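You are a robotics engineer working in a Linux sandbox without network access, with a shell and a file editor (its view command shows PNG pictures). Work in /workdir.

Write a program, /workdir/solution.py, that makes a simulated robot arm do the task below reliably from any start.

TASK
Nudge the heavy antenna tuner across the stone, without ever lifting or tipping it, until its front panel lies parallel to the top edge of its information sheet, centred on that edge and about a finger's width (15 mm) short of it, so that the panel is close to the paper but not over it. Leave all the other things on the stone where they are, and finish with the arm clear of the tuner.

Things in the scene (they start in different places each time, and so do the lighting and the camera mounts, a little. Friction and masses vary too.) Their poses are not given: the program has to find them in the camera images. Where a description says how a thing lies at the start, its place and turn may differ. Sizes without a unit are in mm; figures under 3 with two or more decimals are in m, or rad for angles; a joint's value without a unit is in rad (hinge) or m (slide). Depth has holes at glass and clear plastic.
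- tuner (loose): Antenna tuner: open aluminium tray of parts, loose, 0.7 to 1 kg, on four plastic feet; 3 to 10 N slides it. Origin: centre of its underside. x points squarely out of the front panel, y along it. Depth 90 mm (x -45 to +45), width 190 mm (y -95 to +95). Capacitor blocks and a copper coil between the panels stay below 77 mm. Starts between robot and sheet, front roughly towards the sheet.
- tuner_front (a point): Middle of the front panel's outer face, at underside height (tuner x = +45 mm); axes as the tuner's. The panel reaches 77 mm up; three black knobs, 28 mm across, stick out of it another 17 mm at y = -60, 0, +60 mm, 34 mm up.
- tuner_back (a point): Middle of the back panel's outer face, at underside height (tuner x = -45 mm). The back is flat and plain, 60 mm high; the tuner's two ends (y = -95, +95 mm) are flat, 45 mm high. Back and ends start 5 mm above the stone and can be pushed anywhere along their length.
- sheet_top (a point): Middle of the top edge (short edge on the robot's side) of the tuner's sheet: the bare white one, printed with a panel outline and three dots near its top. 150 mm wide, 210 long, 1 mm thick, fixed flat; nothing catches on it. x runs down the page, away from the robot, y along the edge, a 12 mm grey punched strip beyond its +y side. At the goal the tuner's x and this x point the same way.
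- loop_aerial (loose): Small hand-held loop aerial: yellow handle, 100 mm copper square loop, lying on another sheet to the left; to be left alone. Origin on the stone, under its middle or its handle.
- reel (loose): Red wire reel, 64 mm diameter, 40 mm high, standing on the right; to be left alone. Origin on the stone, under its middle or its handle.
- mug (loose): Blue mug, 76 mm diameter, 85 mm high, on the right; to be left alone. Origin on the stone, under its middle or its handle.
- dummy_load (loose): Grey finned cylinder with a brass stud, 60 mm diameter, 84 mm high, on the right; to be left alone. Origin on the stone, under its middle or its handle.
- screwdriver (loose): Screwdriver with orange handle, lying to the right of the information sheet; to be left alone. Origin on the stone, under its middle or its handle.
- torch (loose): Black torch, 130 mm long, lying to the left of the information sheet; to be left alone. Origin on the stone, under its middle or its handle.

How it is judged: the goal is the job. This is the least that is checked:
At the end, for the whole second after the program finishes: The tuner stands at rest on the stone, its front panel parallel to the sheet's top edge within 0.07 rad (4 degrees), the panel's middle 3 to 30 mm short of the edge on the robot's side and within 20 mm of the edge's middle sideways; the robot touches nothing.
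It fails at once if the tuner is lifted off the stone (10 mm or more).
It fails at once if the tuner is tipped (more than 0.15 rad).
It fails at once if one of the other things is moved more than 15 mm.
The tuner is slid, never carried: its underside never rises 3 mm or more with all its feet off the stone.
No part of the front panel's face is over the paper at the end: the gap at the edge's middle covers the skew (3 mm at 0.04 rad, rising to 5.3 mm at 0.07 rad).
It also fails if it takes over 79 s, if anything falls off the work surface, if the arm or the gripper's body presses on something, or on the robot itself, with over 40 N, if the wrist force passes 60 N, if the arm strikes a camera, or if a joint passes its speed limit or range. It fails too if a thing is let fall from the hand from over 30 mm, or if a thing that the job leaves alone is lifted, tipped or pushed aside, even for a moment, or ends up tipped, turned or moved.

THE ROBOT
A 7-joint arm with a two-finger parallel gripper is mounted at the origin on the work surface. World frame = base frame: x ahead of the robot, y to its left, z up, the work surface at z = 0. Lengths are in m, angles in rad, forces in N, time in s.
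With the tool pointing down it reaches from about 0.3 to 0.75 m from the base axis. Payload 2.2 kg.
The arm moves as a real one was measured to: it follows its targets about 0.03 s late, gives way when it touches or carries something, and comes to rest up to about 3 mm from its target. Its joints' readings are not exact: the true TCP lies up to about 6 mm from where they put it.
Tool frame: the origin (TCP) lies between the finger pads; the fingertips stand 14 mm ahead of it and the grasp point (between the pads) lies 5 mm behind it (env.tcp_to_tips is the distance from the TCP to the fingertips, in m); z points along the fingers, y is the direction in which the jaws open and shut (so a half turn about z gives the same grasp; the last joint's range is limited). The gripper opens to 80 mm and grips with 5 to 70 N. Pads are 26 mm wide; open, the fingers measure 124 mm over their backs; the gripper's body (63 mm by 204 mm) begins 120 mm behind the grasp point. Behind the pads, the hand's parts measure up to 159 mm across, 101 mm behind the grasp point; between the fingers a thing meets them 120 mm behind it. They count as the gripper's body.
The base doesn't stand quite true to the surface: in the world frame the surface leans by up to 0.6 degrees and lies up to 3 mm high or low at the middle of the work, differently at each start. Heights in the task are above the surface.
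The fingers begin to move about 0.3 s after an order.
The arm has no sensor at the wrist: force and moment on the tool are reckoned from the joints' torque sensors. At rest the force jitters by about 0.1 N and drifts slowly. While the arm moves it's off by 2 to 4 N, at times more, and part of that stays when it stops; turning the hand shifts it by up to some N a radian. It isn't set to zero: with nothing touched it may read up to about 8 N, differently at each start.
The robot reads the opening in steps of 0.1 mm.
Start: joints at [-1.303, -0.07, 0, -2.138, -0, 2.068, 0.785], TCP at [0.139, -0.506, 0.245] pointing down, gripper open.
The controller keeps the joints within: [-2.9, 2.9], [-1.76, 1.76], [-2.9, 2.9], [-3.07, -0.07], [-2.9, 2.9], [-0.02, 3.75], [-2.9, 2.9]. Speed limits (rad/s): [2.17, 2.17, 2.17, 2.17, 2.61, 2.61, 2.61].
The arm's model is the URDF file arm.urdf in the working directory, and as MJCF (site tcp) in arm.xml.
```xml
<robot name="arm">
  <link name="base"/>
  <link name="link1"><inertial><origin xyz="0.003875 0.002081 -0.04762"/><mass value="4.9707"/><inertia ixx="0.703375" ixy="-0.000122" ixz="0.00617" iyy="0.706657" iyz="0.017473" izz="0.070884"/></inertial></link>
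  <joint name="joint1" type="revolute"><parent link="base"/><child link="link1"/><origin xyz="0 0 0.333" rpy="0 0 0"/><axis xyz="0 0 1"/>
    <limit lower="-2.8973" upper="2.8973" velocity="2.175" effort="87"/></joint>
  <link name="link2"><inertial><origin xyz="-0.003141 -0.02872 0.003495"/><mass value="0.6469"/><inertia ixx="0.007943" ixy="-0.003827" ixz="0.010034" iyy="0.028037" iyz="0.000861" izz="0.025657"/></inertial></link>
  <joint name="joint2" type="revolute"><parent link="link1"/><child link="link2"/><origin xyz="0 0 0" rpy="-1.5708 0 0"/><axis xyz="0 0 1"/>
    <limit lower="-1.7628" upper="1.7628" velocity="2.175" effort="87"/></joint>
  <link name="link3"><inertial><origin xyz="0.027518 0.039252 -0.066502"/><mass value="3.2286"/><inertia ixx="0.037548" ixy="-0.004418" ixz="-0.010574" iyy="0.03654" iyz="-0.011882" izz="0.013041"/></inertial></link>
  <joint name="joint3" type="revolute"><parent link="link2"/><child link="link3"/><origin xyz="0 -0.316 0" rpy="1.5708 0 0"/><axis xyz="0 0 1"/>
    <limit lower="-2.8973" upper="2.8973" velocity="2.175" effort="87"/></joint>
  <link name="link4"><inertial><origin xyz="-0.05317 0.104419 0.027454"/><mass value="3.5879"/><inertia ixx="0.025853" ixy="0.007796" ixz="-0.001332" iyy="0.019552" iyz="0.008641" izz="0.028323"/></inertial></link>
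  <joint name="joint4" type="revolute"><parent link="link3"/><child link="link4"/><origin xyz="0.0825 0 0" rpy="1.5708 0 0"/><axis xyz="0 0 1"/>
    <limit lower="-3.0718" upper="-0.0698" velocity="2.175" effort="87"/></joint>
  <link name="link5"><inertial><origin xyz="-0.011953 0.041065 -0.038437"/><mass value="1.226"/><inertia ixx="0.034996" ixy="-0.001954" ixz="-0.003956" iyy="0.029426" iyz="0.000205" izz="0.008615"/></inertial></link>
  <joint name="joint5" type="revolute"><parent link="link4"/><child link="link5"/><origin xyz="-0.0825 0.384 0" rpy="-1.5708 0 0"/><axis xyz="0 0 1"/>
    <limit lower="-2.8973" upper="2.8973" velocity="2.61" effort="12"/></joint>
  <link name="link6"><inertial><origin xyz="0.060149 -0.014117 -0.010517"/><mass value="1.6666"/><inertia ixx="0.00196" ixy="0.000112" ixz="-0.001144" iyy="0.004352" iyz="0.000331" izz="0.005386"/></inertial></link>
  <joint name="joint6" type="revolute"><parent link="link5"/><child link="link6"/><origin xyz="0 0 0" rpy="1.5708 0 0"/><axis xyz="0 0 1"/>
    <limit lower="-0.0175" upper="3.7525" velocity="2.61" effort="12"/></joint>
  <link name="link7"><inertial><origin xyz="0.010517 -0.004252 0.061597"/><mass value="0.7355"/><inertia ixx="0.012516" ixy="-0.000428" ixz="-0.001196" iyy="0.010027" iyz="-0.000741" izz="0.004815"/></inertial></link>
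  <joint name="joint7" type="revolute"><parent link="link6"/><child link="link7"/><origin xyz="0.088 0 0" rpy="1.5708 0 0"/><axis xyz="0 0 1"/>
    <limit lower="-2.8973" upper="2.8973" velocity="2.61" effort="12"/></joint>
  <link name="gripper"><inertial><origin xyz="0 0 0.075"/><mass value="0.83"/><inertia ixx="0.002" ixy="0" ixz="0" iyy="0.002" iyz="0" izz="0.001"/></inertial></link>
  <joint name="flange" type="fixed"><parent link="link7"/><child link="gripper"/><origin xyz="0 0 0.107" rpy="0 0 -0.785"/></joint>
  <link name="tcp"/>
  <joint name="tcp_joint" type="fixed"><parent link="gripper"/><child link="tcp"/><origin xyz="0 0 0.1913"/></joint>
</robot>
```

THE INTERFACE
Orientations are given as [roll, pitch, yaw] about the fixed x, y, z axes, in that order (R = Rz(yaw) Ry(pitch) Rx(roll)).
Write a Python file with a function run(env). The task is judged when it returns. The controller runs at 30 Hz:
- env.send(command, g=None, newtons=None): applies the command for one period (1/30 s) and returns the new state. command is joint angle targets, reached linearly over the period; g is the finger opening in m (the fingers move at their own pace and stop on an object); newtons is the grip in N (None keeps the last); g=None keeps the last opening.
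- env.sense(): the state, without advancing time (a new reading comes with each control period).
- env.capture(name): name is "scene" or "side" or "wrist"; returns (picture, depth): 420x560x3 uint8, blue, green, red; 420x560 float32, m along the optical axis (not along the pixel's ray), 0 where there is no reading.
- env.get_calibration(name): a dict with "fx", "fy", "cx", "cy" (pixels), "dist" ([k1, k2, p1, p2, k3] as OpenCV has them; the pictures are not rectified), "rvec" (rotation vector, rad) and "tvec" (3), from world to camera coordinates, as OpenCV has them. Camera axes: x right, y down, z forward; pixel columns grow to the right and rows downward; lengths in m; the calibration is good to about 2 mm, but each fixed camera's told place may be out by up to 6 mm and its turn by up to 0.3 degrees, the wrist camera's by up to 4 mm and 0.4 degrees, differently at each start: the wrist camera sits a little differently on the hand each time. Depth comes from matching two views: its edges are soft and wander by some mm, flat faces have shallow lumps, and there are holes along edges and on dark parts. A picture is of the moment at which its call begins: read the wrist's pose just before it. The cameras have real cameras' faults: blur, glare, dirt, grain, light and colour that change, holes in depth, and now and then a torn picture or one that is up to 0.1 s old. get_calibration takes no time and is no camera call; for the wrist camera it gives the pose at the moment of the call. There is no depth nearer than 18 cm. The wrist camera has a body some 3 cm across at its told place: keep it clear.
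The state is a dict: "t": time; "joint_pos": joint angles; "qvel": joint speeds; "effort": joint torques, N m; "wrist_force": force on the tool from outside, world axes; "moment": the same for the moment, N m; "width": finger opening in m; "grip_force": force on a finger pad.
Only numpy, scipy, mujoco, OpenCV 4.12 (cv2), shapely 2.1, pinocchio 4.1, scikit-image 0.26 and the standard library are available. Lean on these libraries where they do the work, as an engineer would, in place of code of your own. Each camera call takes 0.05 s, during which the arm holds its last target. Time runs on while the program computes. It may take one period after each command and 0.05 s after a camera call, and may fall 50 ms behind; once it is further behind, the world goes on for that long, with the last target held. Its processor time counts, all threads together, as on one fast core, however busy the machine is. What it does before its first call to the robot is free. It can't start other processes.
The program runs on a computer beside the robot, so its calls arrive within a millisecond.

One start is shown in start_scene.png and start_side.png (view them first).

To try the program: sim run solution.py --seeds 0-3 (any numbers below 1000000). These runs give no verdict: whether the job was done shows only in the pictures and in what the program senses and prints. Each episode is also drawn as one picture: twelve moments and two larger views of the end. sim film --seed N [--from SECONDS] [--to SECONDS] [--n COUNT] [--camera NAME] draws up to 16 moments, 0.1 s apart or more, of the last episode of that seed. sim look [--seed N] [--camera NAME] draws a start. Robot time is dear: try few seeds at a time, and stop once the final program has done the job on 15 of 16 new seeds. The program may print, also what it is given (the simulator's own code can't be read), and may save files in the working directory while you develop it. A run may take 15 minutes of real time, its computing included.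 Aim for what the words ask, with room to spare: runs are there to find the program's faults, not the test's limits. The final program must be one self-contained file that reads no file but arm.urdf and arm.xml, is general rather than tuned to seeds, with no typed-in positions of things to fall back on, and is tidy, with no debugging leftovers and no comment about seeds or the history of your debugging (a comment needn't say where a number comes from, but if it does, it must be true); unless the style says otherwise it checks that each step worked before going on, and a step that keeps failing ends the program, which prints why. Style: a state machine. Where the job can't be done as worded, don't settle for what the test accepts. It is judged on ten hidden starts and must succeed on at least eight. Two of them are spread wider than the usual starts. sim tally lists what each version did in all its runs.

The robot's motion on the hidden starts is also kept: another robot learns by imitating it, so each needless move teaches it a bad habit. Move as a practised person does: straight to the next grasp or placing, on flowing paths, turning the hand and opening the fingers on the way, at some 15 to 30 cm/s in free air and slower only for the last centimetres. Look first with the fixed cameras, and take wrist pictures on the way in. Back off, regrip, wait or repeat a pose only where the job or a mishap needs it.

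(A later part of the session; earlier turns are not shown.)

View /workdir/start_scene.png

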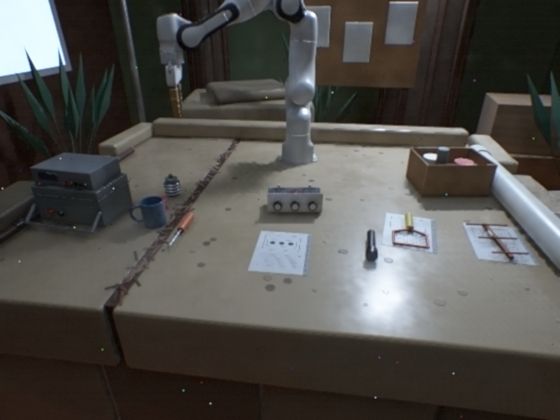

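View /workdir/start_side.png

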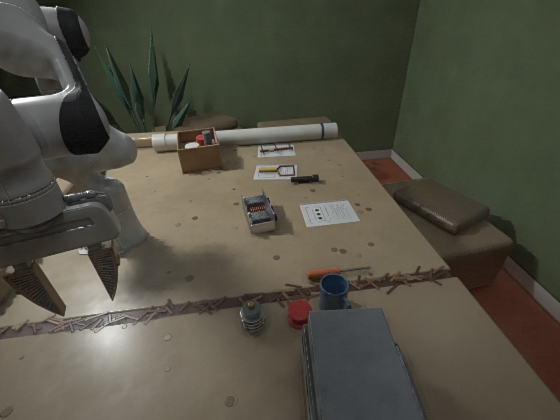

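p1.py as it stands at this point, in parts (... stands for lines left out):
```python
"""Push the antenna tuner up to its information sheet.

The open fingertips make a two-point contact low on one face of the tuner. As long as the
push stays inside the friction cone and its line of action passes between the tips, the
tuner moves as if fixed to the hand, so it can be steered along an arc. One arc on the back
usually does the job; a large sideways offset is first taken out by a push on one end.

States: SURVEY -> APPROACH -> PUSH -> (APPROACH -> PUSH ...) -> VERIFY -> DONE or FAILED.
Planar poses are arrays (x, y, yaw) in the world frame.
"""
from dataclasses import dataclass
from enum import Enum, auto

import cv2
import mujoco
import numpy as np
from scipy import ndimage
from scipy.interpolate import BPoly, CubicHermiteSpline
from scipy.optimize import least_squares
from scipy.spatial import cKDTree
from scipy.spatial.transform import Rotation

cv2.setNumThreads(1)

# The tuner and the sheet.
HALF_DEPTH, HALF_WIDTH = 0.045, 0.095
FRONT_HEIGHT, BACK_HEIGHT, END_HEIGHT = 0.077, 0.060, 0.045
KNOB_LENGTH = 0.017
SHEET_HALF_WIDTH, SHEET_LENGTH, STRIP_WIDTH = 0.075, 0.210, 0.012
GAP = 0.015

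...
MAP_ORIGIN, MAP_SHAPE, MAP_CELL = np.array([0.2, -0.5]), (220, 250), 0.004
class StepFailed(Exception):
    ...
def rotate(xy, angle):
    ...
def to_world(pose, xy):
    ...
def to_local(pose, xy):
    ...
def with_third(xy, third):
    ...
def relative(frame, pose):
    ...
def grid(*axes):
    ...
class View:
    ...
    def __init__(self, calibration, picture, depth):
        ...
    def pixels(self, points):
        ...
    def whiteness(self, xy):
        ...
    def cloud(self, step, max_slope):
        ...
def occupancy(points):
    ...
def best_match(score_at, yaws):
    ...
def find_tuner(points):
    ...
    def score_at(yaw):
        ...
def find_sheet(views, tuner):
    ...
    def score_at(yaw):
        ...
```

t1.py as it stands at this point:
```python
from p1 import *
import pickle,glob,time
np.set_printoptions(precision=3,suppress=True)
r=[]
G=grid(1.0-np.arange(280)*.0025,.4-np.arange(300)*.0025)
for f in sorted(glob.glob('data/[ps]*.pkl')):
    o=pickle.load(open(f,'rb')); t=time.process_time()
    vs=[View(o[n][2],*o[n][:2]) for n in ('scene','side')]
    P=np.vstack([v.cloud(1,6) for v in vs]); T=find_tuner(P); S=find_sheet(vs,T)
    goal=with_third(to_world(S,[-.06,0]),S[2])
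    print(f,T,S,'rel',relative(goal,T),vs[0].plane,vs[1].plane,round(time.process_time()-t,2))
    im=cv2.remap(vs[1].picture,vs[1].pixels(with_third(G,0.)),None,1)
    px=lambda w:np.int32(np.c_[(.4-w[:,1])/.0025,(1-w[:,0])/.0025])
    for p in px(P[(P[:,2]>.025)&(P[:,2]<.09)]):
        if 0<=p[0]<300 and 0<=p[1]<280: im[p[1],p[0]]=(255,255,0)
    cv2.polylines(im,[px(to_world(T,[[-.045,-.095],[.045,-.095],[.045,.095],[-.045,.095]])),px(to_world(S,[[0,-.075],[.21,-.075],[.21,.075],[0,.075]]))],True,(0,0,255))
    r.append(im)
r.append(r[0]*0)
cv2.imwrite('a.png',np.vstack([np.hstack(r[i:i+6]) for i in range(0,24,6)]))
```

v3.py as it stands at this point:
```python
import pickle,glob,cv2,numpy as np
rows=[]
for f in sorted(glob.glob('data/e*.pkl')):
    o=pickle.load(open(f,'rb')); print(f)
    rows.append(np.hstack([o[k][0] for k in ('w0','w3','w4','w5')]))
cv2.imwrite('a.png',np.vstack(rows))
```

```bash
cd /workdir; cat > solution.py <<'E'
"""Push the antenna tuner up to its information sheet.

The open fingertips make a two-point contact low on one face of the tuner. As long as the
push stays inside the friction cone and its line of action passes between the tips, the
tuner moves as if fixed to the hand, so it can be steered along a curve. One curved push on
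the back often does the job; a large sideways offset is first taken out by a push on one end.

States: SURVEY -> APPROACH -> PUSH -> (APPROACH -> PUSH ...) -> VERIFY -> DONE or FAILED.
Planar poses are arrays (x, y, yaw). Hand poses are arrays (x, y, z, yaw, tilt) of the point
between the fingertips, where tilt leans the fingers towards the tool's x axis.
"""
from dataclasses import dataclass
from enum import Enum, auto

import cv2
import mujoco
import numpy as np
from scipy import fft, ndimage
from scipy.interpolate import BSpline, CubicSpline, interp1d
from scipy.optimize import least_squares
from scipy.spatial.transform import Rotation

cv2.setNumThreads(1)

# The tuner, the sheet and the goal.
HALF_DEPTH, HALF_WIDTH = 0.045, 0.095
FRONT_HEIGHT, BACK_HEIGHT, END_HEIGHT = 0.077, 0.060, 0.045
KNOB_LENGTH = 0.017
CORNERS = np.array([[1, 1], [-1, 1], [-1, -1], [1, -1]])
FEET = CORNERS * [0.036, 0.084]               # assumed to be near the corners
SHEET_HALF_WIDTH, SHEET_LENGTH, STRIP_WIDTH = 0.075, 0.210, 0.012
GAP = 0.015
TOLERANCE = np.array([0.005, 0.010, 0.03])    # gap, sideways, yaw

# The hand and its motion.
PERIOD = 1 / 30
PAD_HALF_WIDTH = 0.013
PUSH_HEIGHT = 0.017                           # fingertips above the stone: too low to tip
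CLEAR_HEIGHT = 0.125                          # fingertips pass over the tuner
STANDOFF = 0.025                              # from the face, going down or up beside it
FREE_SPEED, PUSH_SPEED, LOOK_SPEED, TOUCH_SPEED = 0.28, 0.08, 0.07, 0.04
ACCELERATION = 0.7
TIP_FRICTION = 0.3                            # what a plan may count on
TIP_MARGIN = 0.009                            # line of action stays this far inside the tips
FORCE_LIMIT = 22.0

MAX_FAILURES, MAX_PUSHES, LAST_START_TIME = 3, 6, 66.0

# Top-down map of the part of the stone that is searched.
MAP_ORIGIN, MAP_SHAPE, MAP_CELL = np.array([0.2, -0.6]), (180, 240), 0.005


class StepFailed(Exception):
    """A step did not work; the message says why."""


# ---------------------------------------------------------------- planar geometry

def rotate(xy, angle):
    xy = np.asarray(xy, float)
    c, s = np.cos(angle), np.sin(angle)
    return np.stack([c * xy[..., 0] - s * xy[..., 1], s * xy[..., 0] + c * xy[..., 1]], -1)


def to_world(pose, xy):
    return pose[..., :2] + rotate(xy, pose[..., 2])


def to_local(pose, xy):
    return rotate(xy - pose[..., :2], -pose[..., 2])


def with_third(xy, third):
    """Append a third coordinate, such as a height or a yaw, to planar points."""
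    return np.concatenate([xy, np.broadcast_to(third, xy.shape[:-1])[..., None]], -1)


def compose(frame, pose):
    pose = np.asarray(pose, float)
    return with_third(to_world(frame, pose[..., :2]), frame[..., 2] + pose[..., 2])


def relative(frame, pose):
    return with_third(to_local(frame, pose[..., :2]), pose[..., 2] - frame[..., 2])


def grid(*axes):
    return np.stack(np.meshgrid(*axes, indexing="ij"), -1)


def unit(vector):
    return vector / max(np.linalg.norm(vector), 1e-9)


MAP_POINTS = MAP_ORIGIN + grid(*map(np.arange, MAP_SHAPE)) * MAP_CELL


def map_index(xy):
    """Index of the nearest map cells."""
    cell = np.rint((xy - MAP_ORIGIN) / MAP_CELL).astype(int)
    return tuple(np.clip(cell[..., i], 0, MAP_SHAPE[i] - 1) for i in (0, 1))


def on_map(points):
    return ((points[..., :2] > MAP_POINTS[0, 0]) & (points[..., :2] < MAP_POINTS[-1, -1])).all(-1)


# ---------------------------------------------------------------- cameras

@dataclass
class Camera:
    """A lens and its pose; rotation takes outside axes to camera axes."""
    matrix: np.ndarray
    dist: np.ndarray
    rotation: np.ndarray
    centre: np.ndarray

    SHAPE = (420, 560)

    @classmethod
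    def from_calibration(cls, c):
        matrix = np.array([[c["fx"], 0, c["cx"]], [0, c["fy"], c["cy"]], [0, 0, 1]])
        rotation = Rotation.from_rotvec(np.array(c["rvec"])).as_matrix()
        return cls(matrix, np.array(c["dist"], float), rotation, -rotation.T @ c["tvec"])

    def pixels(self, points):
        """Pixel (column, row) of an array of points, with radial distortion."""
        local = (points - self.centre) @ self.rotation.T
        xy = local[..., :2] / local[..., 2:]
        r2 = (xy ** 2).sum(-1, keepdims=True)
        k1, k2, _, _, k3 = self.dist
        xy = xy * (1 + r2 * (k1 + r2 * (k2 + r2 * k3)))
        return (xy * self.matrix.diagonal()[:2] + self.matrix[:2, 2]).astype(np.float32)

    def sample(self, image, points, outside=np.nan):
        """Image values at a two-dimensional array of points."""
        return cv2.remap(image.astype(np.float32), self.pixels(points), None, cv2.INTER_LINEAR,
                         borderValue=outside)

    def points(self, depth):
        """The point seen by each pixel; NaN where there is no depth."""
        rows, cols = self.SHAPE
        block = 4
        middles = grid(np.arange(0, rows, block), np.arange(0, cols, block)) + (block - 1) / 2
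        xy = cv2.undistortPoints(middles[..., ::-1].reshape(-1, 1, 2), self.matrix, self.dist)
        rays = with_third(xy.reshape(middles.shape), 1.0) @ self.rotation
        rays = cv2.resize(rays.astype(np.float32), (cols, rows))
        return np.float32(self.centre) + rays * np.where(depth > 0, depth, np.nan)[..., None]


def stone_height(plane, points):
    return points[..., 0] * plane[0] + points[..., 1] * plane[1] + plane[2]


def fit_stone(points):
    """Coefficients of the stone's plane z = a x + b y + c in an image of points."""
    points = points[::4, ::4]
    points = points[on_map(points) & (abs(points[..., 2]) < 0.04)].astype(float)
    if len(points) < 200:
        raise StepFailed("too little of the stone is in view")
    counts, levels = np.histogram(points[:, 2], 16, (-0.04, 0.04))
    plane = np.array([0, 0, levels[counts.argmax()] + 0.0025])
    for band in (0.008, 0.006, 0.004):
        near = points[abs(stone_height(plane, points) - points[:, 2]) < band]
        plane = np.linalg.lstsq(with_third(near[:, :2], 1.0), near[:, 2], rcond=None)[0]
    return plane


def log_blue_red(picture):
    return [np.log(picture[..., channel].astype(np.float32) + 10) for channel in (0, 2)]


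def paperness(picture):
    """High on paper, which is both brighter and bluer than the stone."""
    blue, red = log_blue_red(picture)
    return 2 * blue - red


# ---------------------------------------------------------------- survey with the fixed cameras

def levelled_cloud(camera, depth):
    """Points over the map without smeared edges, slid along their rays to put the stone at z = 0."""
    points = camera.points(depth)
    plane = fit_stone(points)
    spread = cv2.morphologyEx(depth, cv2.MORPH_GRADIENT, np.ones((3, 3), np.uint8))
    sharp = spread < 12 * depth / camera.matrix[0, 0]
    points = points[sharp & on_map(points) & (points[..., 2] < 0.2)]
    scale = camera.centre[2] / (camera.centre[2] - stone_height(plane, points))
    return camera.centre + (points - camera.centre) * scale[:, None]


def occupancy(cloud, low, high):
    """Map of the cells that hold a point between two heights."""
    cells = np.zeros(MAP_SHAPE, np.float32)
    cells[map_index(cloud[(cloud[:, 2] > low) & (cloud[:, 2] < high), :2])] = 1
    return cells


class RectangleFinder:
    """Correlates layers of the map with patterns of a rectangle at many yaws."""

    RADIUS = 30

    def __init__(self, half_size, yaws, patterns):
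        """patterns turns an image of distance outside the rectangle into one kernel a layer."""
        span = np.arange(self.RADIUS, -self.RADIUS - 1, -1) * MAP_CELL
        kernels = [patterns((abs(rotate(grid(span, span), -yaw)) - half_size).max(-1))
                   for yaw in yaws]
        self.yaws, self.size = yaws, tuple(n + 2 * self.RADIUS for n in MAP_SHAPE)
        self.spectra = fft.rfft2(np.float32(kernels), self.size)

    def best(self, layers, allowed):
        """Pose and score of the best match centred on an allowed cell."""
        product = (self.spectra * fft.rfft2(np.float32(layers), self.size)).sum(1)
        inner = slice(self.RADIUS, -self.RADIUS)
        scores = fft.irfft2(product, self.size)[:, inner, inner] * allowed
        k, i, j = np.unravel_index(scores.argmax(), scores.shape)
        return np.r_[MAP_POINTS[i, j], self.yaws[k]], scores[k, i, j]


class Surveyor:
    """Finds the tuner and the sheet to about a centimetre."""

    SHEET_HALF = np.array([SHEET_LENGTH / 2, SHEET_HALF_WIDTH + STRIP_WIDTH / 2])
    KNOB_SHIFT = 0.005    # the knobs fill only part of the strip ahead of the panel

    def __init__(self):
        def free_standing(outside):
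            body = np.clip(1 - outside / MAP_CELL, 0, 1)
            ring = (1 - body) * (outside < 0.025)
            return np.array([body - ring, -body]) / body.sum()

        def bright_outline(outside):
            edges = np.gradient(np.clip(0.5 - outside / MAP_CELL, 0, 1))
            return np.array(edges) * MAP_CELL / (4 * self.SHEET_HALF.sum())

        self.tuners = RectangleFinder([HALF_DEPTH + self.KNOB_SHIFT, HALF_WIDTH],
                                      np.arange(-1.2, 1.21, 0.05), free_standing)
        self.sheets = RectangleFinder(self.SHEET_HALF, np.arange(-0.6, 0.61, 0.04), bright_outline)

    def find_sheet(self, shots, cloud):
        """Pose of the top edge of the bright, sheet-sized outline with nothing lying on it."""
        slopes = []
        for camera, picture, _ in shots:
            paper = camera.sample(paperness(picture), with_third(MAP_POINTS, 0.0))
            paper = cv2.morphologyEx(paper, cv2.MORPH_CLOSE, np.ones((3, 3), np.uint8))
            slope = np.nan_to_num(np.gradient(cv2.GaussianBlur(paper, (0, 0), 1.0)))
            slopes.append(slope / (np.hypot(*slope) + 0.02))
        bare = cv2.blur(occupancy(cloud, 0.014, 0.2), (25, 33)) < 0.02
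        ahead_of_robot = abs(MAP_POINTS[..., 1]) < 0.45 * MAP_POINTS[..., 0]
        middle, score = self.sheets.best(np.mean(slopes, 0), bare & ahead_of_robot)
        if score < 0.25:
            raise StepFailed("the fixed cameras do not show the sheet")
        return compose(middle, [-SHEET_LENGTH / 2, -STRIP_WIDTH / 2, 0])

    def find_tuner(self, cloud, sheet):
        """Pose of the raised, tuner-sized rectangle on the robot's side of the sheet."""
        raised = cv2.morphologyEx(occupancy(cloud, 0.025, 0.09), cv2.MORPH_CLOSE,
                                  cv2.getStructuringElement(cv2.MORPH_ELLIPSE, (7, 7)))
        local = to_local(sheet, MAP_POINTS)
        middle, score = self.tuners.best([raised, occupancy(cloud, -0.02, 0.008)],
                                         (local[..., 0] < 0.03) & (abs(local[..., 1]) < 0.25))
        if score < 0.25:
            raise StepFailed("the fixed cameras do not show the tuner")
        return compose(middle, [-self.KNOB_SHIFT, 0, 0])


class Obstacles:
    """Distance maps to the other things: all of them, and those as high as the hand's body."""

    def __init__(self, cloud, tuner):
        local = to_local(tuner, cloud[:, :2])
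        others = cloud[(abs(local) > [HALF_DEPTH + 0.04, HALF_WIDTH + 0.025]).any(1)]
        self.low, self.tall = (self.distances(occupancy(others, z, 0.2)) for z in (0.014, 0.115))

    @staticmethod
    def distances(cells):
        solid = (cells > 0) & (cv2.boxFilter(cells, -1, (3, 3), normalize=False) > 2.5)
        return ndimage.distance_transform_edt(~solid) * MAP_CELL


# ---------------------------------------------------------------- measuring with the wrist camera

class Outline:
    """Sample points along the straight edges of a thing, in its own frame."""

    def __init__(self, edges, needed):
        """edges: (start, end, height), anticlockwise. needed: the lengths of edge facing along x
        and along y that must be seen for a sound pose."""
        self.spacing, self.needed = 0.004, np.array(needed)
        points, normals = [], []
        for start, end, height in edges:
            run = np.subtract(end, start)
            xy = np.linspace(start, end, round(np.linalg.norm(run) / self.spacing) + 1)[2:-2]
            points.append(with_third(xy, height))
            normals.append(np.tile(unit([run[1], -run[0]] * np.ones(2)), (len(xy), 1)))
        self.points, self.normals = np.vstack(points), np.vstack(normals)

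    def coverage(self, seen, stride=1):
        """Seen length of edge as a share of what is needed."""
        return (seen @ abs(self.normals[::stride]) * self.spacing * stride / self.needed).min(-1)

    def fit(self, pose, locate):
        """Pose that puts the outline on the edges found across it, or None.

        locate(xy, normals) takes scan lines running outwards in 0.5 mm steps and returns the
        index of the edge on each, NaN where there is none.
        """
        step = 0.0005
        for reach in (0.030, 0.012):
            normals = rotate(self.normals, pose[2])
            first = to_world(pose, self.points[:, :2]) - reach * normals
            lines = first[:, None] + np.arange(0, 2 * reach, step)[:, None] * normals[:, None]
            hits = first + step * locate(lines, normals)[:, None] * normals
            found = np.isfinite(hits[:, 0])
            if self.coverage(found) < 0.5:
                return None

            def misfit(p):
                return ((to_local(p, hits) - self.points[:, :2]) * self.normals).sum(1)

            for loss in ("soft_l1", "cauchy"):
                pose = least_squares(lambda p: 1000 * misfit(p)[found], pose, loss=loss,
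                                     x_scale=[1, 1, 10], ftol=1e-3).x
        return pose if self.coverage(abs(misfit(pose)) < 0.0025) >= 0.5 else None


RIM = CORNERS * [HALF_DEPTH, HALF_WIDTH]
TUNER_OUTLINE = Outline([(RIM[3], RIM[0], FRONT_HEIGHT), (RIM[0], RIM[1], END_HEIGHT),
                         (RIM[1], RIM[2], BACK_HEIGHT), (RIM[2], RIM[3], END_HEIGHT)], (0.18, 0.06))
SHEET_LEFT, SHEET_RIGHT = SHEET_HALF_WIDTH + STRIP_WIDTH, -SHEET_HALF_WIDTH
SHEET_OUTLINE = Outline([((0.12, SHEET_LEFT), (0, SHEET_LEFT), 0.001),
                         ((0, SHEET_LEFT), (0, SHEET_RIGHT), 0.001),
                         ((0, SHEET_RIGHT), (0.12, SHEET_RIGHT), 0.001)], (0.12, 0.04))


def measure_tuner(camera, heights, plane, guess):
    """Fit the tuner's rims to the outermost drops in an image of heights."""
    rim = TUNER_OUTLINE.points[:, 2]
    level = 0.72 * rim    # on the front panel, this is above the knobs

    def locate(lines, normals):
        wall_in_view = ((camera.centre[:2] - lines.mean(1)) * normals).sum(1) > 0
        z = np.where(wall_in_view, level, rim)[:, None] + stone_height(plane, lines)
        profiles = camera.sample(heights, with_third(lines, z))
        index = np.arange(profiles.shape[1])
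        last_high = np.where(profiles > level[:, None], index, -1).max(1)
        beyond = index - last_high[:, None]
        drops = ((profiles < level[:, None]) & (beyond > 0) & (beyond <= 10)).sum(1) >= 4
        return np.where(drops & (last_high >= 0), last_high + 1, np.nan)

    return TUNER_OUTLINE.fit(guess, locate)


def measure_sheet(camera, paper, plane, guess):
    """Fit the sheet's top and sides to the strongest outward falls in an image of paperness."""
    def locate(lines, _):
        profiles = camera.sample(paper, with_third(lines, stone_height(plane, lines) + 0.001))
        falls = np.nan_to_num(ndimage.correlate1d(profiles, np.repeat([1 / 6, 0, -1 / 6], [6, 1, 6]),
                                                  mode="constant", cval=np.nan))
        strength = falls.max(1)
        clear = strength > max(0.02, 0.3 * np.percentile(strength, 85))
        return np.where(clear, falls.argmax(1), np.nan)

    return SHEET_OUTLINE.fit(guess, locate)


class WristCamera:
    """Measures the tuner and the sheet from close by, and knows from where it can."""

    FINGER_TAPER = 0.4    # thickness gained for each unit of length from the tip

    def __init__(self, env, arm):
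        self.env, self.arm = env, arm
        told = Camera.from_calibration(env.get_calibration("wrist"))
        tips, axes = arm.forward(env.sense()["joint_pos"])
        self.on_hand = Camera(told.matrix, told.dist, told.rotation @ axes,
                              (told.centre - tips) @ axes)
        self.shift = np.zeros(3)    # of the true place from the told one, in camera axes

    def finger_point(self, side, opening, x, up, outer):
        """A point of a wedge-shaped finger, in tool axes from between the tips."""
        return np.array([x, side * (opening / 2 + outer * (0.001 + self.FINGER_TAPER * up)), -up])

    def calibrate(self):
        """Correct the camera's told place on the hand by where the orange fingertips appear."""
        opening, pad = self.env.sense()["width"], PAD_HALF_WIDTH
        blue, red = log_blue_red(self.env.capture("wrist")[0])
        slope = np.gradient(cv2.GaussianBlur(red - blue, (0, 0), 1.5))
        slope = np.stack(slope[::-1], -1) / (np.hypot(*slope)[..., None] + 0.05)
        shifts = grid(np.arange(-20, 21), np.arange(-20, 21)).reshape(-1, 1, 2)
        scores = []
        for side, *ends in ((1, (pad, 0, 1), (pad, 0.02, 1)), (-1, (pad, 0, 1), (pad, 0.02, 1)),
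                            (1, (pad, 0, 0), (-pad, 0, 0)), (-1, (pad, 0, 0), (-pad, 0, 0))):
            a, b, inside = self.on_hand.pixels(
                np.array([self.finger_point(side, opening, *p) for p in (*ends, (0, 0.02, 0.5))]))
            inward = rotate(unit(b - a), np.pi / 2)
            inward *= np.sign(inward @ (inside - a))
            at = np.rint(np.linspace(a, b, 25) + shifts).astype(int)
            scores.append((slope[at[..., 1], at[..., 0]] @ inward).mean(1))
        score = np.mean(scores, 0)
        if score.max() < 0.2:
            print("fingertips not made out: keeping the wrist camera's told place")
            return
        distance = -(self.on_hand.rotation @ self.on_hand.centre)[2]
        self.shift[:2] = -shifts[score.argmax(), 0] * distance / self.on_hand.matrix[0, 0]
        self.on_hand.centre += self.shift @ self.on_hand.rotation

    def blocked(self, opening, margin):
        """Mask of the pixels within a margin of the fingers."""
        mask = np.zeros(Camera.SHAPE, np.uint8)
        corners = grid([-PAD_HALF_WIDTH, PAD_HALF_WIDTH], [0, 0.09], [0, 1]).reshape(-1, 3)
        for side in (1, -1):
            wedge = np.array([self.finger_point(side, opening, *c) for c in corners])
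            hull = cv2.convexHull(self.on_hand.pixels(wedge).astype(np.int32))
            cv2.fillConvexPoly(mask, hull, 1)
            cv2.polylines(mask, [hull], True, 1, 2 * margin)
        return mask > 0

    def measure(self, tuner, sheet):
        """One picture's stone plane and poses of tuner and sheet; the sheet may be left out."""
        opening = self.env.sense()["width"]
        camera = Camera.from_calibration(self.env.get_calibration("wrist"))
        picture, depth = self.env.capture("wrist")
        camera.centre += self.shift @ camera.rotation
        fingers = self.blocked(opening, 10)
        points = camera.points(np.where(fingers, 0, cv2.medianBlur(depth, 3)))
        plane = fit_stone(points)
        heights = points[..., 2] - stone_height(np.float32(plane), points)
        poses = [measure_tuner(camera, heights, plane, tuner)]
        if sheet is not None:
            unprinted = cv2.morphologyEx(cv2.blur(paperness(picture), (3, 3)), cv2.MORPH_CLOSE,
                                         np.ones((9, 9), np.uint8))
            paper = np.where(fingers | (heights > 0.012), np.nan, unprinted)
            poses.append(measure_sheet(camera, paper, plane, sheet))
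        return plane, poses

    def viewpoint(self, start, end, opening, things):
        """Hand pose, turned like end, that shows the (outline, pose) pairs for the least detour."""
        steps = np.arange(-0.2, 0.201, 0.025)
        places = grid(end[0] + steps, end[1] + steps, np.arange(0.14, 0.35, 0.025)).reshape(-1, 3)
        cost = (np.linalg.norm(places - start[:3], axis=1)
                + 1.5 * np.linalg.norm(places - end[:3], axis=1))
        margin = 25
        free = np.pad(~self.blocked(opening, margin)[margin:-margin, margin:-margin], margin)
        for batch in np.array_split(places[np.argsort(cost)], 10):
            good = Arm.reaches(batch, *end[3:])
            for outline, pose in things:
                points = with_third(to_world(pose, outline.points[::3, :2]), outline.points[::3, 2])
                seen = self.on_hand.sample(free, (points - batch[:, None]) @ hand_axes(end), 0)
                good &= outline.coverage(seen, 3) >= 1
            if good.any():
                return np.r_[batch[good.argmax()], end[3:]]
        raise StepFailed("no pose in reach gives the wrist camera a view")


# ---------------------------------------------------------------- planning the pushes

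@dataclass(frozen=True)
class Face:
    """A side of the tuner and how the hand meets it."""
    name: str
    heading: float       # of the inward normal, in the tuner's frame
    distance: float      # from the tuner's centre
    opening: float
    max_offset: float    # of the hand along the face
    tilt: float          # leads with the tips, so that only they touch

    def hand_in_tuner(self, offset, standoff=0.0):
        """Planar pose of the hand, heading into the face, in the tuner's frame."""
        back = self.distance + PAD_HALF_WIDTH * np.cos(self.tilt) + standoff
        xy = np.stack(np.broadcast_arrays(-back, offset), -1)
        return with_third(rotate(xy, self.heading), self.heading)


BACK = Face("back", 0.0, HALF_DEPTH, 0.080, 0.040, 0.25)
LEFT = Face("left end", -np.pi / 2, HALF_WIDTH, 0.066, 0.002, 0.12)
RIGHT = Face("right end", np.pi / 2, HALF_WIDTH, 0.066, 0.002, 0.12)
FRONT = Face("front", np.pi, HALF_DEPTH, 0.046, 0.0, 0.08)    # the tips go between the knobs
FACES = (BACK, LEFT, RIGHT, FRONT)


@dataclass
class Push:
    face: Face
    offset: float
    poses: np.ndarray    # of the tuner along the way


class Planner:
    """Searches for the fewest and gentlest pushes during which the tuner sticks to the tips."""

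    STEPS = 12
    TUNER_EDGE = np.vstack([grid([-HALF_DEPTH, 0, HALF_DEPTH], [-HALF_WIDTH, HALF_WIDTH]).reshape(-1, 2),
                            grid([-HALF_DEPTH, HALF_DEPTH + KNOB_LENGTH],
                                 [-0.07, -0.025, 0.025, 0.07]).reshape(-1, 2)])
    FINGERS = grid([-0.045, -0.02, 0.005], [-0.05, 0, 0.05]).reshape(-1, 2)
    HAND_BODY = np.array([[-0.07, -0.1], [-0.07, 0.1], [0.02, -0.1], [0.02, 0.1], [-0.07, 0],
                          [-0.14, 0.025], [-0.14, -0.025]])

    def __init__(self, obstacles):
        self.obstacles = obstacles
        middles = (np.arange(self.STEPS) + 0.5) / self.STEPS
        swerves = np.tanh((np.array([[0.3], [0.5], [0.7]]) - middles) / 0.12)
        swerves -= swerves.mean(1, keepdims=True)
        swerves /= swerves.cumsum(1).max(1, keepdims=True)
        amounts = np.outer([-1, 1], np.arange(0.04, 0.45, 0.04)).reshape(-1, 1, 1)
        self.arc = np.zeros((1, self.STEPS))
        self.curves = np.vstack([self.arc, *(amounts * swerves)])    # extra turn in each step

    def paths(self, starts, ends, curves):
        """Tuner poses from each start to its end along each curve, at a steady sideways drift."""
        starts, ends = (a.reshape(-1, 1, 1, 3) for a in np.broadcast_arrays(starts, ends))
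        change = ends - starts
        turns = change[..., 2] / self.STEPS + curves
        yaws = turns.cumsum(-1)
        track = np.exp(1j * (yaws - turns / 2)).cumsum(-1)
        track *= (change[..., 0] + 1j * change[..., 1]) / track[..., -1:]
        moves = np.insert(np.stack([track.real, track.imag, yaws], -1), 0, 0, axis=-2)
        return (starts + moves).reshape(-1, self.STEPS + 1, 3)

    def strain(self, face, paths):
        """Best hand offset for each path, and the share of the contact's limits that it takes."""
        steps = np.diff(paths, axis=1)
        turn = steps[..., 2]
        slide = rotate(steps[..., :2], -(paths[:, :-1, 2] + turn / 2 + face.heading)) @ [1, 1j]
        feet = rotate(FEET, -face.heading) @ [1, 1j]
        drag = slide[..., None] + 1j * turn[..., None] * feet
        drag /= abs(drag) + 1e-12
        force, moment = drag.mean(-1), (feet.conj() * drag).imag.mean(-1)
        normal = np.maximum(force.real, 1e-6)
        line = -(face.distance * force.imag + moment) / normal
        offset = np.clip((line.min(1) + line.max(1)) / 2, -face.max_offset, face.max_offset)
        slipping = abs(force.imag) / normal / TIP_FRICTION
        rocking = abs(line - offset[:, None]) / (face.opening / 2 - TIP_MARGIN)
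        return offset, np.where(force.real > 0.1, np.maximum(slipping, rocking), np.inf).max(1)

    def crowding(self, face, offset, paths):
        """Cost of passing near other things; infinite for a touch or a hand out of reach."""
        tuners = paths[:, ::3, None]
        hands = compose(tuners, face.hand_in_tuner(offset)[:, None, None])
        room = np.min([distances[map_index(to_world(poses, points))].min((1, 2))
                       for distances, poses, points in ((self.obstacles.low, tuners, self.TUNER_EDGE),
                                                        (self.obstacles.low, hands, self.FINGERS),
                                                        (self.obstacles.tall, hands, self.HAND_BODY))], 0)
        possible = Arm.reaches(with_third(hands[..., :2], PUSH_HEIGHT), hands[..., 2], face.tilt)
        return np.where(possible.all((1, 2)) & (room > 0.008), 40 * np.maximum(0.03 - room, 0), np.inf)

    def rate(self, face, paths, max_strain):
        """Hand offset and cost of each path; the push itself costs 1."""
        offset, strain = self.strain(face, paths)
        cost = np.full(len(paths), np.inf)
        ok = strain <= max_strain
        if ok.any():
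            travel = np.linalg.norm(np.diff(paths[ok], axis=1) * [1, 1, 0.15], axis=-1).sum(1)
            cost[ok] = 1 + 2 * travel + 0.3 * strain[ok] ** 4 + self.crowding(face, offset[ok], paths[ok])
        return offset, cost

    def finish(self, face, starts, ends, costs, curves, max_strain):
        """Cheapest push among start-end pairs with given prior costs: cost, pair's index, push."""
        starts, ends = np.broadcast_arrays(starts, ends)
        change = ends - starts
        ahead, aside = rotate(change[:, :2], -(starts[:, 2] + change[:, 2] / 2 + face.heading)).T
        likely = np.flatnonzero((abs(aside) < 0.8 * ahead) & (0.08 * abs(change[:, 2]) < ahead))
        likely = likely[np.argsort(costs[likely])[:2000 // len(curves)]]
        if not len(likely):
            return np.inf, 0, None
        paths = self.paths(starts[likely], ends[likely], curves)
        offset, cost = self.rate(face, paths, max_strain)
        pair = np.repeat(likely, len(curves))
        cost += costs[pair]
        best = cost.argmin()
        return cost[best], pair[best], Push(face, offset[best], paths[best])

    def preparations(self, start, lengths, bends):
        """(cost, push) for a fan of arcs from the start on every face."""
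        length, drift, bend = grid(lengths, [-0.18, 0, 0.18], bends).reshape(-1, 3).T
        options = []
        for face in FACES:
            turn = length * bend * (9 if face is BACK else 4.5)
            move = rotate(np.outer(length, [1, 0]), face.heading + drift + turn / 2)
            paths = self.paths(start, compose(start, with_third(move, turn)), self.arc)
            offset, cost = self.rate(face, paths, 1.0)
            options += [(cost[i], Push(face, offset[i], paths[i]))
                        for i in np.flatnonzero(np.isfinite(cost))]
        return options

    def plan(self, tuner, goal, facing=None):
        """Pushes from the tuner's pose to the goal, favouring the face the hand is turned for."""
        def switching(face):
            return 0.4 * (facing not in (None, face))

        def finish_on_back(leads):
            if not leads:
                return np.inf, []
            costs, routes = zip(*leads)
            starts = np.array([route[-1].poses[-1] for route in routes])
            cost, i, push = self.finish(BACK, starts, goal, np.array(costs), self.arc, 0.9)
            return cost, routes[i] + [push]

        plans = []
        misses = grid([-1, 0, 1], [-1, -0.5, 0, 0.5, 1], [-1, 0, 1]).reshape(-1, 3)
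        if np.linalg.norm(goal[:2] - tuner[:2]) > 0.04:
            misses = misses[(misses[:, 0] == 0) & (misses[:, 2] == 0)]
        for face in FACES:
            cost, _, push = self.finish(face, tuner, compose(goal, 0.4 * TOLERANCE * misses),
                                        0.2 * abs(misses).sum(1), self.curves,
                                        1.1 if face is facing else 1.0)
            plans.append((cost + switching(face), [push]))
        if min(cost for cost, _ in plans) > 2.2:
            firsts = self.preparations(tuner, np.arange(0.015, 0.22, 0.008), np.linspace(-1, 1, 7))
            plans.append(finish_on_back([(c + switching(p.face), [p]) for c, p in firsts]))
        if min(cost for cost, _ in plans) > 4:
            lengths, bends = np.arange(0.02, 0.19, 0.02), [-1, 0, 1]
            plans.append(finish_on_back([(c + switching(p.face) + d, [p, q])
                                         for c, p in self.preparations(tuner, lengths, bends)
                                         for d, q in self.preparations(p.poses[-1], lengths, bends)]))
        cost, pushes = min(plans, key=lambda plan: plan[0])
        if not np.isfinite(cost):
            raise StepFailed("no pushes lead to the goal clear of the other things")
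        return pushes


# ---------------------------------------------------------------- moving the arm

def hand_axes(hand):
    return Rotation.from_euler("xyz", [np.pi, -hand[4], hand[3]]).as_matrix()


def rounded(corners):
    """Closely spaced hand poses along a polyline with its corners rounded off."""
    legs = len(corners) - 2
    knots = np.r_[0, 0, np.arange(legs + 1), legs, legs]
    return BSpline(knots, np.array(corners), 2)(np.linspace(0, legs, 40 * legs + 1))


def timed(path, speed_limits, start_speed):
    """One hand pose for each control period along a path, easing into bends and to a stop."""
    wrist = path[:, 3] - np.arctan2(path[:, 1], path[:, 0])
    steps = np.diff(np.c_[path[:, :3], 0.15 * wrist, 0.3 * path[:, 4]], axis=0)
    lengths = np.linalg.norm(steps, axis=1) + 1e-9
    bends = np.linalg.norm(np.diff(steps / lengths[:, None], axis=0), axis=1)
    radii = (lengths[1:] + lengths[:-1]) / 2 / (bends + 1e-9)
    limits = np.broadcast_to(speed_limits, len(path))[1:-1]
    squares = np.r_[start_speed ** 2, np.clip(ACCELERATION * radii, TOUCH_SPEED ** 2, limits ** 2), 0]
    gain = 2 * ACCELERATION * np.r_[0, lengths.cumsum()]
    squares = np.minimum.accumulate(squares - gain) + gain
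    squares = np.minimum.accumulate((squares + gain)[::-1])[::-1] - gain
    speeds = np.sqrt(np.maximum(squares, 0))
    durations = 2 * lengths / (speeds[1:] + speeds[:-1])
    times = np.r_[0, durations.cumsum()]
    ticks = np.linspace(0, times[-1], int(np.ceil(times[-1] / PERIOD)) + 1)[1:]
    i = np.searchsorted(times[1:-1], ticks)
    covered = (ticks - times[i]) * (speeds[i] + np.interp(ticks, times, speeds)) / 2
    return interp1d(np.arange(len(path)), path, axis=0)(i + np.minimum(covered / lengths[i], 1))


class Arm:
    """Follows hand poses with the elbow kept upright."""

    MOVING_JOINTS = [0, 1, 3, 4, 5, 6]
    MAX_JOINT_STEP = 1.8 * PERIOD

    def __init__(self, env, model):
        self.env, self.model, self.data = env, model, mujoco.MjData(model)
        self.to_tips = env.tcp_to_tips
        self.joints = np.array(env.sense()["joint_pos"])
        self.hand = self.hand_at(self.joints)
        self.velocity = np.zeros(5)
        self.trim = np.zeros(5)    # added to the target to make up for the arm giving way

    @staticmethod
    def reaches(tips, yaw, tilt):
        """Whether the wrist is neither too near the shoulder nor too far from it."""
        flange = tips[..., :2] - rotate([0.312 * np.sin(tilt), 0], yaw)
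        span = np.hypot(np.linalg.norm(flange, axis=-1) - 0.088, tips[..., 2] - 0.03)
        return (span > 0.205) & (span < 0.705)

    def forward(self, joints):
        """Place of the point between the fingertips, and the tool's axes."""
        self.data.qpos[:] = joints
        mujoco.mj_kinematics(self.model, self.data)
        site = self.data.site("tcp")
        axes = site.xmat.reshape(3, 3).copy()
        return site.xpos + self.to_tips * axes[:, 2], axes

    def hand_at(self, joints):
        tips, axes = self.forward(joints)
        return np.r_[tips, np.arctan2(axes[0, 1], -axes[1, 1]), np.arcsin(axes[2, 0])]

    def solve(self, hand):
        joints, wanted, jacobian = self.joints.copy(), hand_axes(hand), np.zeros((6, 7))
        for _ in range(3):
            tips, axes = self.forward(joints)
            mujoco.mj_comPos(self.model, self.data)
            mujoco.mj_jac(self.model, self.data, jacobian[:3], jacobian[3:], tips,
                          self.model.body("gripper").id)
            error = np.r_[hand[:3] - tips, Rotation.from_matrix(wanted @ axes.T).as_rotvec()]
            j = jacobian[:, self.MOVING_JOINTS]
            joints[self.MOVING_JOINTS] += np.linalg.solve(j.T @ j + 1e-5 * np.eye(6), j.T @ error)
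        low, high = self.model.jnt_range.T
        return np.clip(joints, low + 0.02, high - 0.02)

    def send(self, hand, opening=None):
        step = self.solve(hand + self.trim) - self.joints
        self.joints = self.joints + step / max(1, abs(step).max() / self.MAX_JOINT_STEP)
        self.velocity, self.hand = (hand - self.hand) / PERIOD, hand
        return self.env.send(self.joints, g=opening)

    def travel(self, hands, opening=None):
        """Move through free air, setting the fingers once they are off the stone."""
        for hand in hands:
            self.trim *= 0.9
            self.send(hand, opening if hand[2] > CLEAR_HEIGHT / 2 else None)

    def press(self, hands, opening):
        """Move exactly, under load if need be; stops and returns False at too great a force."""
        unloaded = np.array(self.env.sense()["wrist_force"])
        for hand in hands:
            due = self.hand    # the arm runs about one period late
            state = self.send(hand, opening)
            if hand[2] > CLEAR_HEIGHT:
                unloaded += 0.3 * (state["wrist_force"] - unloaded)
                continue
            behind = due - self.hand_at(state["joint_pos"])
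            self.trim = np.clip(self.trim + 0.12 * behind, -0.012, 0.012)
            if np.linalg.norm(state["wrist_force"] - unloaded) > FORCE_LIMIT:
                self.velocity = np.zeros(5)
                return False
        return True

    def speed(self):
        return np.linalg.norm(self.velocity[:3])

    def lead_in(self):
        """First corners of a path that carries on the present motion."""
        return [self.hand, self.hand + 0.15 * self.velocity]

    def hands_for(self, planar, height, tilt):
        """Hand poses that push along planar poses, half-turned if that suits the last joint."""
        def effort(half_turns):
            yaws = planar[:, 2] + half_turns * np.pi
            last_joint = np.pi / 4 + np.arctan2(planar[:, 1], planar[:, 0]) - yaws
            return abs(last_joint).max() > 2.7, abs(yaws[0] - self.hand[3])

        half_turns = min((-1, 0, 1), key=effort) if tilt < BACK.tilt else 0
        ones = np.ones(len(planar))
        return np.c_[planar[:, :2], height * ones, planar[:, 2] + half_turns * np.pi,
                     (-tilt if half_turns else tilt) * ones]


def at_height(hand, z):
    return np.r_[hand[:2], z, hand[3:]]


# ---------------------------------------------------------------- the state machine

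class State(Enum):
    SURVEY = auto()
    APPROACH = auto()
    PUSH = auto()
    VERIFY = auto()
    DONE = auto()
    FAILED = auto()


class Job:
    """Each state is a method that checks its own outcome and returns the next state."""

    def __init__(self, env):
        self.env = env
        self.surveyor = Surveyor()
        self.arm = Arm(env, mujoco.MjModel.from_xml_path("arm.xml"))
        self.wrist = WristCamera(env, self.arm)
        self.planner = self.tuner = self.sheet = None
        self.sheet_measured = False    # by the wrist camera
        self.stone = np.zeros(3)
        self.pushes = []               # still to do
        self.pushes_made = 0
        self.way_out = []              # corners that take the hand from the tuner up into free air

    def run(self):
        steps = {State.SURVEY: self.survey, State.APPROACH: self.approach,
                 State.PUSH: self.push, State.VERIFY: self.verify}
        self.wrist.calibrate()
        state, failures = State.SURVEY, 0
        while state in steps:
            try:
                state = steps[state]()
            except StepFailed as reason:
                print(f"{state.name} failed: {reason}")
                failures += 1
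                self.withdraw()
                state = State.SURVEY if failures < MAX_FAILURES else self.give_up("too many failures")
        print(state.name)

    def survey(self):
        """Find everything with the fixed cameras and make a first plan."""
        shots = [(Camera.from_calibration(self.env.get_calibration(name)), *self.env.capture(name))
                 for name in ("scene", "side")]
        cloud = np.vstack([levelled_cloud(camera, depth) for camera, _, depth in shots])
        if not (self.sheet_measured or self.pushes_made):
            self.sheet = self.surveyor.find_sheet(shots, cloud)
        self.tuner = self.surveyor.find_tuner(cloud, self.sheet)
        if not self.pushes and not self.pushes_made:    # the arm is not yet in the pictures' way
            self.planner = Planner(Obstacles(cloud, self.tuner))
        self.replan()
        return State.APPROACH

    def approach(self):
        """Swing towards the next push, measuring with the wrist camera on the way in."""
        face = self.pushes[0].face
        with_sheet = self.needs_sheet()
        above = at_height(self.stroke(self.pushes[0])[0], CLEAR_HEIGHT)
        corners = self.leave()
        things = [(TUNER_OUTLINE, self.tuner)] + [(SHEET_OUTLINE, self.sheet)] * with_sheet
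        view = self.wrist.viewpoint(corners[-1], above, face.opening, things)
        along = np.r_[0.012 * (unit((view - corners[-1])[:3]) + unit((above - view)[:3])), 0, 0]
        path = rounded(corners + [view - along, view + along, above])
        near_view = np.linalg.norm((path - view)[:, :3], axis=1) < 0.008
        hands = timed(path, np.where(near_view, LOOK_SPEED, FREE_SPEED), self.arm.speed())
        arrival = np.linalg.norm(hands - view, axis=1).argmin()
        self.arm.travel(hands[:arrival], face.opening)
        self.measure(with_sheet, hands[arrival:])
        self.replan(face)
        return State.APPROACH if self.needs_sheet() else State.PUSH

    def push(self):
        """Come down beside the tuner and slide it along the planned curve, in one motion."""
        if self.pushes_made >= MAX_PUSHES or self.env.sense()["t"] > LAST_START_TIME:
            return self.give_up(f"the tuner is not in place after {self.pushes_made} pushes")
        push = self.pushes.pop(0)
        self.pushes_made += 1
        print(f"pushing on the {push.face.name}")
        beside, *stroke, after = self.stroke(push)
        above = at_height(beside, min(CLEAR_HEIGHT, self.arm.lead_in()[-1][2]))
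        descent = rounded(self.arm.lead_in() + [above, at_height(beside, BACK_HEIGHT), beside, stroke[0]])
        touching = np.linalg.norm(descent - stroke[0], axis=1) < 0.007
        limits = np.r_[np.where(touching, TOUCH_SPEED, FREE_SPEED), np.full(len(stroke) - 1, PUSH_SPEED)]
        hands = timed(np.vstack([descent, stroke[1:]]), limits, self.arm.speed())
        completed = self.arm.press([*hands, hands[-1], hands[-1]], push.face.opening)
        after = self.arm.hand + after - stroke[-1]
        self.way_out = [at_height(after, max(z, after[2])) for z in (0, BACK_HEIGHT, CLEAR_HEIGHT)]
        if not completed:
            raise StepFailed("the hand met more force than sliding the tuner takes")
        self.tuner = push.poses[-1]
        return State.APPROACH if self.pushes else State.VERIFY

    def verify(self):
        """Lift the hand clear and check where the tuner stands; plan a correction if need be."""
        corners = self.leave()
        corners[-1] = self.wrist.viewpoint(corners[-1], corners[-1], self.env.sense()["width"],
                                           [(TUNER_OUTLINE, self.tuner)])
        corners.insert(-1, at_height(corners[-2], CLEAR_HEIGHT))
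        self.arm.travel(timed(rounded(corners), FREE_SPEED, 0))
        self.measure(False, [])
        error = relative(self.sheet, compose(self.tuner, [HALF_DEPTH, 0, 0])) + [GAP, 0, 0]
        print(f"gap {1000 * (GAP - error[0]):.1f} mm, sideways {1000 * error[1]:.1f} mm, "
              f"skew {error[2]:.3f} rad")
        if (abs(error) <= TOLERANCE).all():
            return State.DONE
        self.replan()
        return State.PUSH

    def give_up(self, reason):
        print(f"giving up: {reason}")
        self.withdraw()
        return State.FAILED

    def needs_sheet(self):
        """Only the last push needs the sheet's place exactly."""
        return len(self.pushes) == 1 and not self.sheet_measured

    def replan(self, facing=None):
        goal = compose(self.sheet, [-GAP - HALF_DEPTH, 0, 0])
        self.pushes = self.planner.plan(self.tuner, goal, facing)

    def stroke(self, push):
        """Hand poses of a push, with one standing off from the face before it and one after."""
        poses = CubicSpline(np.linspace(0, 1, len(push.poses)), push.poses)(np.linspace(0, 1, 60))
        touching = compose(poses, push.face.hand_in_tuner(push.offset))
        before, after = compose(poses[[0, -1]], push.face.hand_in_tuner(push.offset, STANDOFF))
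        planar = np.vstack([before, touching, after])
        return self.arm.hands_for(planar, stone_height(self.stone, planar) + PUSH_HEIGHT, push.face.tilt)

    def measure(self, with_sheet, onward):
        """Take wrist pictures along the onward hand poses until two agree: one may be old or torn."""
        earlier = []
        for k in range(6):
            plane, poses = self.wrist.measure(self.tuner, self.sheet if with_sheet else None)
            if all(pose is not None for pose in poses):
                for other in earlier:
                    if (abs(poses - other) < [0.0025, 0.0025, 0.025]).all():
                        mean = (poses + other) / 2
                        self.stone, self.tuner = plane, mean[0]
                        if with_sheet:
                            self.sheet, self.sheet_measured = mean[1], True
                        return
                earlier.append(np.array(poses))
            self.arm.travel(list(onward[3 * k:3 * k + 3]) or [self.arm.hand])
        raise StepFailed("no two wrist pictures agree on the tuner" + " and the sheet" * with_sheet)

    def leave(self):
        """First corners of the next path, which back off from the tuner if the hand is at it."""
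        corners = [self.arm.hand, *self.way_out] if self.way_out else self.arm.lead_in()
        self.way_out = []
        return corners

    def withdraw(self):
        """Bring the hand to rest in free air."""
        corners = self.leave()
        if np.linalg.norm(corners[-1] - corners[0]) > 0.001:
            self.arm.travel(timed(rounded(corners + corners[-1:]), FREE_SPEED, self.arm.speed()))


def run(env):
    Job(env).run()
E
cat > t3.py <<'E'
from solution import *
import solution as S_
import pickle,glob,time
np.set_printoptions(precision=4,suppress=True,linewidth=200)
sv=Surveyor(); ob=RectangleFinder.best
def best(self,l,a):
    p,s=ob(self,l,a); p2,s2=ob(self,l,a&(np.linalg.norm(MAP_POINTS-p[:2],axis=-1)>.12)); print('%.2f/%.2f'%(s,s2),end=' '); return p,s
RectangleFinder.best=best
for f in sorted(glob.glob('data/[ps]*.pkl')):
    o=pickle.load(open(f,'rb')); t=time.process_time()
    shots=[(Camera.from_calibration(o[n][2]),*o[n][:2]) for n in ('scene','side')]
    cl=np.vstack([levelled_cloud(c,d) for c,_,d in shots]); S=sv.find_sheet(shots,cl); T=sv.find_tuner(cl,S)
    pl=Planner(Obstacles(cl,T)); t1=time.process_time(); g=compose(S,[-.06,0,0]); P=pl.plan(T,g)
    print(f[5:9],T,S,relative(g,T),[(p.face.name,round(p.offset*1e3),round(float(pl.strain(p.face,p.poses[None])[1][0]),2),round(float(pl.crowding(p.face,np.array([p.offset]),p.poses[None])[0]),2)) for p in P],round(t1-t,2),round(time.process_time()-t1,2))
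class Env:
    tcp_to_tips=.014
    def sense(s): return s.o[3]
    def get_calibration(s,n): return s.o[2]
    def capture(s,n): return s.o[:2]
m=mujoco.MjModel.from_xml_path('arm.xml'); rows=[]
for f in sorted(glob.glob('data/e*.pkl')):
    o=pickle.load(open(f,'rb')); e=Env(); e.o=o['w1']; w=WristCamera(e,Arm(e,m)); w.calibrate(); print(f,w.shift); r=[]
    for k in ('w0','w1','w5'):
        e.o=o[k]; T=o['T'].copy()
        if k=='w5': T=compose(np.r_[o['w5h'][:2],T[2]],[0,{'4':0,'6':.08,'8':-.03}[f[6]],0])
        t=time.process_time(); pl,ps=w.measure(T,o['S']); print(k,ps,round(time.process_time()-t,3))
        if k=='w5': print('contact',relative(ps[0],o['w4h'][[0,1,3]]))
        c=Camera.from_calibration(e.o[2]); c.centre+=w.shift@c.rotation; im=e.o[0].copy()
        for O,p in zip((TUNER_OUTLINE,SHEET_OUTLINE),ps):
            if p is None: continue
            xy=to_world(p,O.points[:,:2])
            for u in c.pixels(with_third(xy,O.points[:,2]+stone_height(pl,xy))): cv2.circle(im,tuple(np.rint(u).astype(int).tolist()),1,(0,0,255),-1)
        cv2.drawContours(im,cv2.findContours(w.blocked(.08,0).astype('u1'),0,1)[0],-1,(0,255,0)); r.append(im)
    rows.append(np.hstack(r))
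cv2.imwrite('a.png',np.vstack(rows))
E
OMP_NUM_THREADS=1 OPENBLAS_NUM_THREADS=1 python3 t3.py
```

View /workdir/a.png

```text
0.26/0.22 0.57/0.02 p481 [0.48   0.0795 0.1   ] [ 0.55    0.2516 -0.12  ] [ 0.0111 -0.1793  0.22  ] [('right end', 2, 0.47, 0.0)] 0.25 0.0
0.31/0.29 0.33/0.04 p707 [0.465 0.145 0.   ] [ 0.6446  0.2264 -0.36  ] [-0.0794 -0.1394  0.36  ] [('right end', 2, 0.36, 0.0), ('back', -4, 0.44, 0.8)] 0.2 0.03
0.32/0.28 0.66/0.11 
numpy/lib/_function_base_impl.py:1327: RuntimeWarning: invalid value encountered in subtract
  out[tuple(slice1)] = (f[tuple(slice2)] - f[tuple(slice3)]) / dx_0
/workdir/solution.py:248: RuntimeWarning: overflow encountered in hypot
  slopes.append(slope / (np.hypot(*slope) + 0.02))
Traceback (most recent call last):
  File "/workdir/t3.py", line 13, in <module>
    pl=Planner(Obstacles(cl,T)); t1=time.process_time(); g=compose(S,[-.06,0,0]); P=pl.plan(T,g)
                                                                                    ~~~~~~~^^^^^
  File "/workdir/solution.py", line 620, in plan
    raise StepFailed("no pushes lead to the goal clear of the other things")
solution.StepFailed: no pushes lead to the goal clear of the other things
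```

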